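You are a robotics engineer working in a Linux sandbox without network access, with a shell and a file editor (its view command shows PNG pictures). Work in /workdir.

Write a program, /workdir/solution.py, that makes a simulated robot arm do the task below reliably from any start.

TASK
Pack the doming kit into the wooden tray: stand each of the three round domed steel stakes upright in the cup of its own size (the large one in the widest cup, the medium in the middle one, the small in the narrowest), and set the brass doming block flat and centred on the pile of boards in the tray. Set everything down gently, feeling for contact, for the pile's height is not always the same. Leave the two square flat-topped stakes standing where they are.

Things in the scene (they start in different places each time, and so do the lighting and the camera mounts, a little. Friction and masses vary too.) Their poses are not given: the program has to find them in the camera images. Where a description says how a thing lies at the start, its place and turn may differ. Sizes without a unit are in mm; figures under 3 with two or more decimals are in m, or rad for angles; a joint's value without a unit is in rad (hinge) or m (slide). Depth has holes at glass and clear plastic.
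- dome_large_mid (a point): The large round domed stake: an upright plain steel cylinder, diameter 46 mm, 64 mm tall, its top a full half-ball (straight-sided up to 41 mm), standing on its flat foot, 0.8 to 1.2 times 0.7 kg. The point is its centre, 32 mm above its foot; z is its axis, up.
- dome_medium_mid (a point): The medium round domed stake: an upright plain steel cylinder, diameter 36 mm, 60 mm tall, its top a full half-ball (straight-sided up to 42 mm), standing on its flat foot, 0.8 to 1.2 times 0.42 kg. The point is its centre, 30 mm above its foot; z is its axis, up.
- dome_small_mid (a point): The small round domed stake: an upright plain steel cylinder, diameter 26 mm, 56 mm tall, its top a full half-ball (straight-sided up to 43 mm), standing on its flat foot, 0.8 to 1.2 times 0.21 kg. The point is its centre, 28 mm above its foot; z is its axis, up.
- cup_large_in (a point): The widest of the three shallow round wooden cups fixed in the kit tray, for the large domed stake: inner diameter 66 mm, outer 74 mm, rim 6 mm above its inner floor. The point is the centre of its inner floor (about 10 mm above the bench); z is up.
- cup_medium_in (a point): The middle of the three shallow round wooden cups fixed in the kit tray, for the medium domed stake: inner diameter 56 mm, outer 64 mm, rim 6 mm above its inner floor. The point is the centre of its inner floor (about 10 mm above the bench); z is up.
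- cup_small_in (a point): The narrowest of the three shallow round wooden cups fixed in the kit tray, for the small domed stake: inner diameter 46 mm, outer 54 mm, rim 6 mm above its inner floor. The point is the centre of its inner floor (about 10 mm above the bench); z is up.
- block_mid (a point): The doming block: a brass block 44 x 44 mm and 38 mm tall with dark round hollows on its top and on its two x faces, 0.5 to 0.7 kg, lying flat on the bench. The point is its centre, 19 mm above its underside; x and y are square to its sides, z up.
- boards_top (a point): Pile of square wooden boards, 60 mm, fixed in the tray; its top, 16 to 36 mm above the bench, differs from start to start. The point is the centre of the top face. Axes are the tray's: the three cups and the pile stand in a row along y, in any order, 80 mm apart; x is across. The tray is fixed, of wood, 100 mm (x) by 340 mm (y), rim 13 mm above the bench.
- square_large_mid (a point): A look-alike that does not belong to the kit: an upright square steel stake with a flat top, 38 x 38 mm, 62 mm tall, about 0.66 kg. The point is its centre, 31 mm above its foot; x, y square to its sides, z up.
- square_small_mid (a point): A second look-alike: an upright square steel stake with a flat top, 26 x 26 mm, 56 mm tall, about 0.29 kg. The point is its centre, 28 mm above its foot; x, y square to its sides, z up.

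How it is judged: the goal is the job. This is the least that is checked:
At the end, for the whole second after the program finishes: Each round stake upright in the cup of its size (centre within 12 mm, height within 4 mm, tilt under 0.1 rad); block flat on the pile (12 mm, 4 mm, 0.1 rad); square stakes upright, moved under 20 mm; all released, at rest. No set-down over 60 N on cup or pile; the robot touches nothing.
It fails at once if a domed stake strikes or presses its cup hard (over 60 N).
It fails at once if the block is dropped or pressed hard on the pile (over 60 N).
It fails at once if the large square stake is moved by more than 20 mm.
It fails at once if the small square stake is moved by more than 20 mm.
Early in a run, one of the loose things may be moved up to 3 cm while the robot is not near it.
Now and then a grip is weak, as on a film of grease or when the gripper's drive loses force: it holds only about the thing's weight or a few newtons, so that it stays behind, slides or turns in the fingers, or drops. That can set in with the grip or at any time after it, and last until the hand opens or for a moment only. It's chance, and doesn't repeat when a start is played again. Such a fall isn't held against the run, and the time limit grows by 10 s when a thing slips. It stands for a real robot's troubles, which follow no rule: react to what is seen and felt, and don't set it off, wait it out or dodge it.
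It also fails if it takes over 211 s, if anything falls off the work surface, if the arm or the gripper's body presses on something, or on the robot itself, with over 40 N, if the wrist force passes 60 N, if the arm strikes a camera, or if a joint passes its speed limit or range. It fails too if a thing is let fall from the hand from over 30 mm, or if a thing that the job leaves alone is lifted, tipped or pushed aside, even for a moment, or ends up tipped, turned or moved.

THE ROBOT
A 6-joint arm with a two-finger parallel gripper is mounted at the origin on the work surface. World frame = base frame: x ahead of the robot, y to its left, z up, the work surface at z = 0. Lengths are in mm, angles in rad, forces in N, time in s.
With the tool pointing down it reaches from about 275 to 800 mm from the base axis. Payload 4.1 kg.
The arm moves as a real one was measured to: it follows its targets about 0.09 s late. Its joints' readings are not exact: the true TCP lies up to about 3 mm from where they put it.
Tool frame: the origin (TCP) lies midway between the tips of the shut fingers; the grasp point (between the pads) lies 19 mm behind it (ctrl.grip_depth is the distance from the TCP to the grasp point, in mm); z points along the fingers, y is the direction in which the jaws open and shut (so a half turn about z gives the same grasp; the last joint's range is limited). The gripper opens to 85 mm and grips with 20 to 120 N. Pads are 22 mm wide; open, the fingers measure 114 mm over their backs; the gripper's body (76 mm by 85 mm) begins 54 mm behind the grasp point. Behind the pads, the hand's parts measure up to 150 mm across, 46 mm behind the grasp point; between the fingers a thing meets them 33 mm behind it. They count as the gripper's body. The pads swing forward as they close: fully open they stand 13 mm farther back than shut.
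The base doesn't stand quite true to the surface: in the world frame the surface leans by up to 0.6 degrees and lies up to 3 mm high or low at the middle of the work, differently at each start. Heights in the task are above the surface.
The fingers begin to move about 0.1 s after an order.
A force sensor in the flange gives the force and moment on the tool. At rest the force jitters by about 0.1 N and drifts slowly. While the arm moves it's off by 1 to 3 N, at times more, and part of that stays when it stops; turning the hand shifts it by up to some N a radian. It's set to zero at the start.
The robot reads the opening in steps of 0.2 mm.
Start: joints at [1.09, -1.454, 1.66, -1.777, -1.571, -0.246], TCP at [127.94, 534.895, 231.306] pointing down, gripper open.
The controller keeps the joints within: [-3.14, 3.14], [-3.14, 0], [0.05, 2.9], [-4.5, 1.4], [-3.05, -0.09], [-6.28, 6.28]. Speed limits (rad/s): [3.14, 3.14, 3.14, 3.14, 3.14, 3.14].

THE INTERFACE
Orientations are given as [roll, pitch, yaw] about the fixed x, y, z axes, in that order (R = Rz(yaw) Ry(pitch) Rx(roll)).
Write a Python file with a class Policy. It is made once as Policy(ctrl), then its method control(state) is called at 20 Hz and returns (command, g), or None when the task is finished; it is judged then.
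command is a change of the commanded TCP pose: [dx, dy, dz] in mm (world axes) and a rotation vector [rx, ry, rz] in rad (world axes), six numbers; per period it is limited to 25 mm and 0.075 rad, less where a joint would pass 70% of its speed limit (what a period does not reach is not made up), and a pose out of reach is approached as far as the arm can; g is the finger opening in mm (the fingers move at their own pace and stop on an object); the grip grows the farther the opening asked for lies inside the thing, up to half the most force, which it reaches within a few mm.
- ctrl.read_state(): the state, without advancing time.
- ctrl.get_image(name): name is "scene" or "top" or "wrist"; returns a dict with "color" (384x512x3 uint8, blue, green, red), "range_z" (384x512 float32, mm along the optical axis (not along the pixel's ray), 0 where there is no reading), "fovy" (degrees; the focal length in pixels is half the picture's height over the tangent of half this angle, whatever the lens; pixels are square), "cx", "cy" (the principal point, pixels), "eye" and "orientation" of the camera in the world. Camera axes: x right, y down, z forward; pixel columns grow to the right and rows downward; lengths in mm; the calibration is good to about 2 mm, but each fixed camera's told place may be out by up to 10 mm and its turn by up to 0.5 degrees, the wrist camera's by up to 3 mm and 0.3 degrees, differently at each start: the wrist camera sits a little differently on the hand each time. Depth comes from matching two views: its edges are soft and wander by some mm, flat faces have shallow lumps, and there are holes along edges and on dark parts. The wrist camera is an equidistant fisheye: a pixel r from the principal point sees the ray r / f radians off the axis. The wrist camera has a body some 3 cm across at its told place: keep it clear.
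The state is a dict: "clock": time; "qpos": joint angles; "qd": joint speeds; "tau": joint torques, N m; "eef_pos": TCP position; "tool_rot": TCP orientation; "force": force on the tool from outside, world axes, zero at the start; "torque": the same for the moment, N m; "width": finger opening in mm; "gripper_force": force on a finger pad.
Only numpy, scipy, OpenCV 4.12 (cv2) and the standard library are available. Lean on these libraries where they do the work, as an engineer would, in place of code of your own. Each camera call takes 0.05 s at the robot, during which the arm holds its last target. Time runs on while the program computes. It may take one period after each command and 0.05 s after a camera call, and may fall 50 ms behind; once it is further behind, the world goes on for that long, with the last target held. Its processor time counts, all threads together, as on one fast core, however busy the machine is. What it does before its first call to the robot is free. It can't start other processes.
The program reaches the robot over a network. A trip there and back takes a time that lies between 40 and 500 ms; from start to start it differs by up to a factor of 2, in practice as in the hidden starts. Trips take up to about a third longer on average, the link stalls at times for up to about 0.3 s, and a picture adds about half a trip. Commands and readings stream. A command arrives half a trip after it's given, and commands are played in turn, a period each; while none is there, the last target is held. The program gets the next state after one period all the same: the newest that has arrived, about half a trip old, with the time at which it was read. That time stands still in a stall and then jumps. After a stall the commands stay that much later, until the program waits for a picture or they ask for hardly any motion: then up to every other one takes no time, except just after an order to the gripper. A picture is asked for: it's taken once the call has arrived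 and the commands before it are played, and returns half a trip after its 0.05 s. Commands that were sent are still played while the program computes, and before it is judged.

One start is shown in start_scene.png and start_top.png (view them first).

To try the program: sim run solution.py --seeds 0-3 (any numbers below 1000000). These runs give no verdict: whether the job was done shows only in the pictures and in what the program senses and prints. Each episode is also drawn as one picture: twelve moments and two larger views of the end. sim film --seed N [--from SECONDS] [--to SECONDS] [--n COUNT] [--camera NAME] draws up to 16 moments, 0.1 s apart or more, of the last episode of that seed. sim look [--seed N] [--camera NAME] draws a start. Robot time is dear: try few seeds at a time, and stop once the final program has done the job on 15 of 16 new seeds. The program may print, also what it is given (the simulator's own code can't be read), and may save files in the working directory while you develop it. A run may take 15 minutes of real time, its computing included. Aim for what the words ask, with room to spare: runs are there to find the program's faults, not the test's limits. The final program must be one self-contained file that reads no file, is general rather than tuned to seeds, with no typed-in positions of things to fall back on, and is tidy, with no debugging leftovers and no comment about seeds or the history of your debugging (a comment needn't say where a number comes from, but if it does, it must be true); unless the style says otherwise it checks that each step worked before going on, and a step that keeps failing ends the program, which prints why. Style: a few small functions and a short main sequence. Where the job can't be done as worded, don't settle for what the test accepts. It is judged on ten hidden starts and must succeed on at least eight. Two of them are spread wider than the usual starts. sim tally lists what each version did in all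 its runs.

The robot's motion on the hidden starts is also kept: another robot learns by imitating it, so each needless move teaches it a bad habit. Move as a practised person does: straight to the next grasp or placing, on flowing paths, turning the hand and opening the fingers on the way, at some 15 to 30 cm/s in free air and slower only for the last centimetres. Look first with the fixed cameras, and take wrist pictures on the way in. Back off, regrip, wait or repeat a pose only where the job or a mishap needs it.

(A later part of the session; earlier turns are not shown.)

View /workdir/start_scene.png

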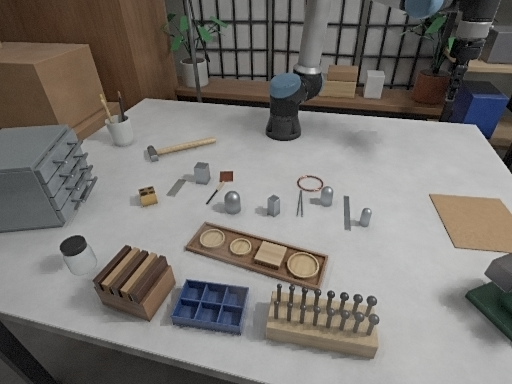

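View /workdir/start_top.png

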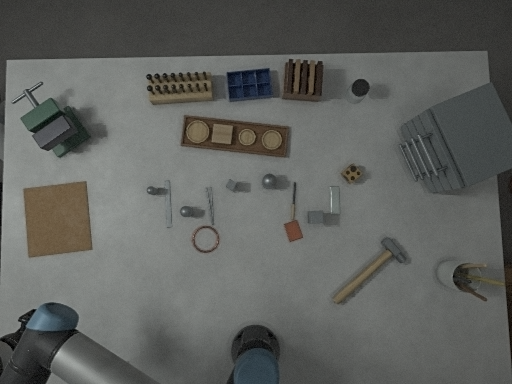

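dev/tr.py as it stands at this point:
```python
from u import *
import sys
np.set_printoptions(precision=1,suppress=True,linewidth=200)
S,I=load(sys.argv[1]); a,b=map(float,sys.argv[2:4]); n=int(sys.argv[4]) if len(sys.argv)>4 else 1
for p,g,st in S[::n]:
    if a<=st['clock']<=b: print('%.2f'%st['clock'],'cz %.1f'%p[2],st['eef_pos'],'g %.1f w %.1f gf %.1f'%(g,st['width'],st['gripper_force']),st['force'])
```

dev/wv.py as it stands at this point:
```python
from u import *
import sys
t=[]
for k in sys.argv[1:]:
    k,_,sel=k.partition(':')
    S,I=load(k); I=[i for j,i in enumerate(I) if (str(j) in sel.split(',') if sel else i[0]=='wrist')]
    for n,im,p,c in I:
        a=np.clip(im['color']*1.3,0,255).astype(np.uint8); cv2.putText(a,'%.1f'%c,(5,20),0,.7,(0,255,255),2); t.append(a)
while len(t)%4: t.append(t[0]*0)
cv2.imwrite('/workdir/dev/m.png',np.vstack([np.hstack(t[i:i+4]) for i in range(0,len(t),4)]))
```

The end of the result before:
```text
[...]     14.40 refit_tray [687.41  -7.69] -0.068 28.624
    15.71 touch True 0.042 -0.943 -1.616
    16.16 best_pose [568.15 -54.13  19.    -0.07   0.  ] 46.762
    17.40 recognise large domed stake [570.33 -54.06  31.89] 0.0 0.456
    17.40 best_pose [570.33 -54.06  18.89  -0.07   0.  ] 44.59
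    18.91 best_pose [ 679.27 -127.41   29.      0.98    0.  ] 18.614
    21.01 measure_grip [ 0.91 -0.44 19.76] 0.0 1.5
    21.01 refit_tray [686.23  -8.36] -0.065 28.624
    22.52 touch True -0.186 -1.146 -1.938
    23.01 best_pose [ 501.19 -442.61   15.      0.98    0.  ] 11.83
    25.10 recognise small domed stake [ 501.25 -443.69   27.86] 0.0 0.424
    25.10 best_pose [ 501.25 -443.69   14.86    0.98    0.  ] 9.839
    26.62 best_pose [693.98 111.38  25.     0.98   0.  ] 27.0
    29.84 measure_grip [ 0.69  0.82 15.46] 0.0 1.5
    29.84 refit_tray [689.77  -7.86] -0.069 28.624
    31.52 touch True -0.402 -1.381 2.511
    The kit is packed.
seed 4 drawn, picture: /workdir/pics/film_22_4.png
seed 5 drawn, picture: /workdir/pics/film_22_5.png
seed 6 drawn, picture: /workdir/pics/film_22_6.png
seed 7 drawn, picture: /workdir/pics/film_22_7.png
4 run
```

View /workdir/pics/film_22_7.png

```bash
cd /workdir/dev; python3 tr.py 3733_19 21.6 24.2; python3 wv.py 3512_233
```

View /workdir/dev/m.png

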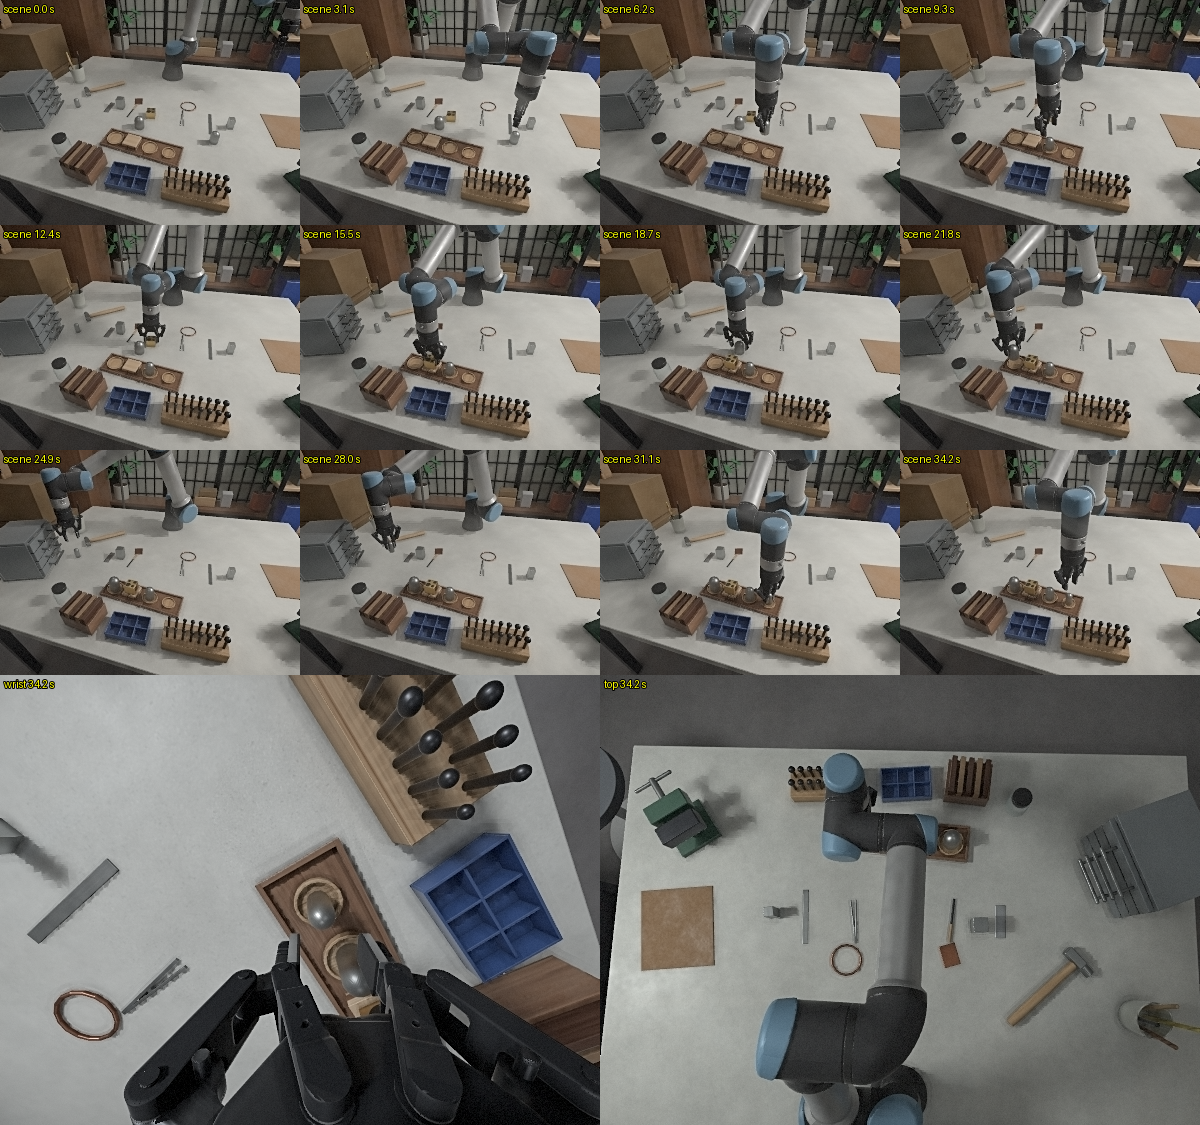

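```text
21.60 cz 16.2 [507.   13.1  84.3] g 58.0 w 58.0 gf 0.0 [-0.9 -1.9  1.8]
21.63 cz 15.2 [508.4  12.   79.4] g 58.0 w 58.0 gf 0.0 [-0.3 -1.6  0.7]
21.68 cz 14.9 [510.2  10.8  71.6] g 58.0 w 58.0 gf 0.0 [-0.8 -1.4  1.5]
21.73 cz 14.8 [511.3  10.   63.4] g 58.0 w 58.0 gf 0.0 [-1.  -1.4  0.6]
21.77 cz 14.8 [511.8   9.6  56.2] g 28.0 w 58.0 gf 0.0 [-0.5 -1.6  1.4]
21.82 cz 14.8 [512.1   9.4  47.7] g 28.0 w 58.0 gf 0.0 [ 0.6 -1.1  0.2]
21.91 cz 14.8 [512.1   9.4  34.4] g 28.0 w 58.0 gf 0.0 [-1.  -0.8  0. ]
21.96 cz 14.8 [512.    9.4  27.8] g 28.0 w 58.0 gf 0.0 [-0.1 -1.6  0. ]
22.00 cz 14.8 [511.9   9.4  23.3] g 28.0 w 58.0 gf 0.0 [-0.7 -1.8 -0.3]
22.02 cz 14.8 [511.9   9.4  21.8] g 28.0 w 58.0 gf 0.0 [-0.5 -1.8 -0.3]
22.07 cz 14.8 [511.9   9.4  18.4] g 28.0 w 58.0 gf 0.0 [-0.6 -1.4 -0.4]
22.12 cz 14.8 [512.    9.4  16.4] g 28.0 w 58.0 gf 0.0 [-0.8 -0.8 -0.2]
22.16 cz 14.8 [511.9   9.4  15.5] g 28.0 w 58.0 gf 0.0 [-0.7 -0.7 -0.3]
22.21 cz 14.8 [512.    9.4  14.9] g 28.0 w 58.0 gf 0.0 [-0.6 -0.9 -0.2]
22.26 cz 14.8 [512.    9.4  14.8] g 28.0 w 58.0 gf 0.0 [-0.7 -0.7  0. ]
22.35 cz 14.8 [512.1   9.4  14.8] g 28.0 w 51.0 gf 0.0 [-0.4 -0.7 -0.2]
22.39 cz 14.8 [512.1   9.4  14.8] g 28.0 w 44.9 gf 0.0 [-0.6 -0.8  0. ]
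22.42 cz 14.8 [512.1   9.4  14.8] g 28.0 w 41.1 gf 0.0 [-0.5 -0.9 -0. ]
22.47 cz 15.1 [512.2   9.3  14.9] g 28.0 w 34.3 gf 60.2 [-4.1 -0.7 14. ]
22.52 cz 16.3 [512.3   9.3  15.1] g 28.0 w 34.3 gf 60.1 [-1.5 -1.3  4.4]
22.57 cz 19.3 [512.3   9.3  15.1] g 28.0 w 34.3 gf 60.1 [-1.6 -1.1  4.4]
22.62 cz 24.8 [512.4   9.3  15.1] g 28.0 w 34.3 gf 60.1 [-1.8 -1.1  4.5]
22.70 cz 33.0 [512.4   9.3  15.1] g 28.0 w 34.3 gf 60.3 [-1.2 -1.2  3.4]
22.75 cz 43.8 [512.3   9.3  15. ] g 28.0 w 35.4 gf 19.3 [-0.2 -1.  -0.6]
22.79 cz 56.3 [512.2   9.4  14.9] g 28.0 w 35.7 gf 10.0 [-0.5 -1.   0.1]
22.83 cz 69.5 [512.2   9.3  14.9] g 28.0 w 35.7 gf 8.8 [-0.8 -1.2  0.5]
22.88 cz 82.0 [512.2   9.4  14.9] g 28.0 w 35.7 gf 8.6 [-0.6 -0.8  0. ]
22.94 cz 92.8 [512.1   9.4  15. ] g 28.0 w 35.7 gf 8.6 [-0.7 -0.9 -1.7]
22.99 cz 101.0 [512.    9.4  15.8] g 28.0 w 35.7 gf 8.4 [-0.5 -0.4 -1.7]
23.02 cz 106.5 [512.    9.4  16.6] g 28.0 w 35.7 gf 8.1 [-0.5 -0.7 -1.6]
23.05 cz 109.5 [512.    9.4  17.9] g 28.0 w 35.7 gf 7.5 [-0.5 -1.4 -1.4]
23.05 cz 110.7 [512.    9.4  17.9] g 28.0 w 35.7 gf 7.5 [-0.5 -1.4 -1.4]
23.10 cz 111.0 [511.9   9.4  20.8] g 28.0 w 35.7 gf 5.7 [-0.5 -1.3 -3. ]
23.15 cz 111.0 [511.8   9.4  26.3] g 28.0 w 35.5 gf 3.7 [-0.8 -1.4 -2.3]
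23.28 cz 111.0 [512.    9.4  53.4] g 50.0 w 29.2 gf 0.0 [-2.5 -0.6 -1. ]
23.35 cz 111.0 [512.9   9.5  70.3] g 50.0 w 28.1 gf 0.0 [-1.5 -1.6  0.6]
23.40 cz 111.0 [514.6   9.7  82.4] g 50.0 w 28.1 gf 0.0 [-1.7 -1.7  1. ]
23.45 cz 111.0 [518.1  10.1  92.8] g 50.0 w 28.1 gf 0.0 [-1.8 -1.5  0.7]
23.50 cz 111.1 [523.9  10.9 100.8] g 58.0 w 28.1 gf 0.0 [-2.3 -1.   1.1]
23.55 cz 111.3 [532.   12.  106.3] g 58.0 w 28.1 gf 0.0 [-3.2 -1.1  0.1]
23.59 cz 112.1 [540.5  13.2 109.1] g 58.0 w 28.1 gf 0.0 [-3.3 -2.3  0.7]
23.64 cz 113.3 [552.1  14.8 110.7] g 58.0 w 28.1 gf 0.0 [-2.2 -2.1  0.5]
23.69 cz 115.3 [564.7  16.6 111.3] g 58.0 w 28.1 gf 0.0 [-2.3 -2.  -0.1]
23.74 cz 117.8 [577.7  18.4 111.3] g 58.0 w 28.1 gf 0.0 [-1.8 -1.6 -0.9]
23.79 cz 120.7 [590.5  20.2 111.3] g 58.0 w 30.4 gf 0.0 [-1.2 -1.9 -0.8]
23.86 cz 123.9 [606.   22.5 111.1] g 58.0 w 40.1 gf 0.0 [-0.8 -0.5 -0.3]
23.91 cz 127.1 [615.5  23.8 111. ] g 58.0 w 47.4 gf 0.0 [ 0.3 -0.5  0.4]
23.96 cz 130.3 [622.5  24.8 110.9] g 58.0 w 50.0 gf 0.0 [-0.5 -1.6  0. ]
23.97 cz 133.2 [623.4  25.  110.9] g 58.0 w 50.0 gf 0.0 [-0.2 -1.1 -0.1]
24.01 cz 135.7 [626.5  25.4 111. ] g 58.0 w 54.7 gf 0.0 [ 0.2 -1.2  0.3]
24.06 cz 137.7 [627.3  25.5 111.4] g 58.0 w 57.8 gf 0.0 [ 0.7 -1.2 -0.3]
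24.16 cz 138.9 [619.   24.3 113.7] g 58.0 w 58.0 gf 0.0 [ 0.5 -1.9 -0.5]
```

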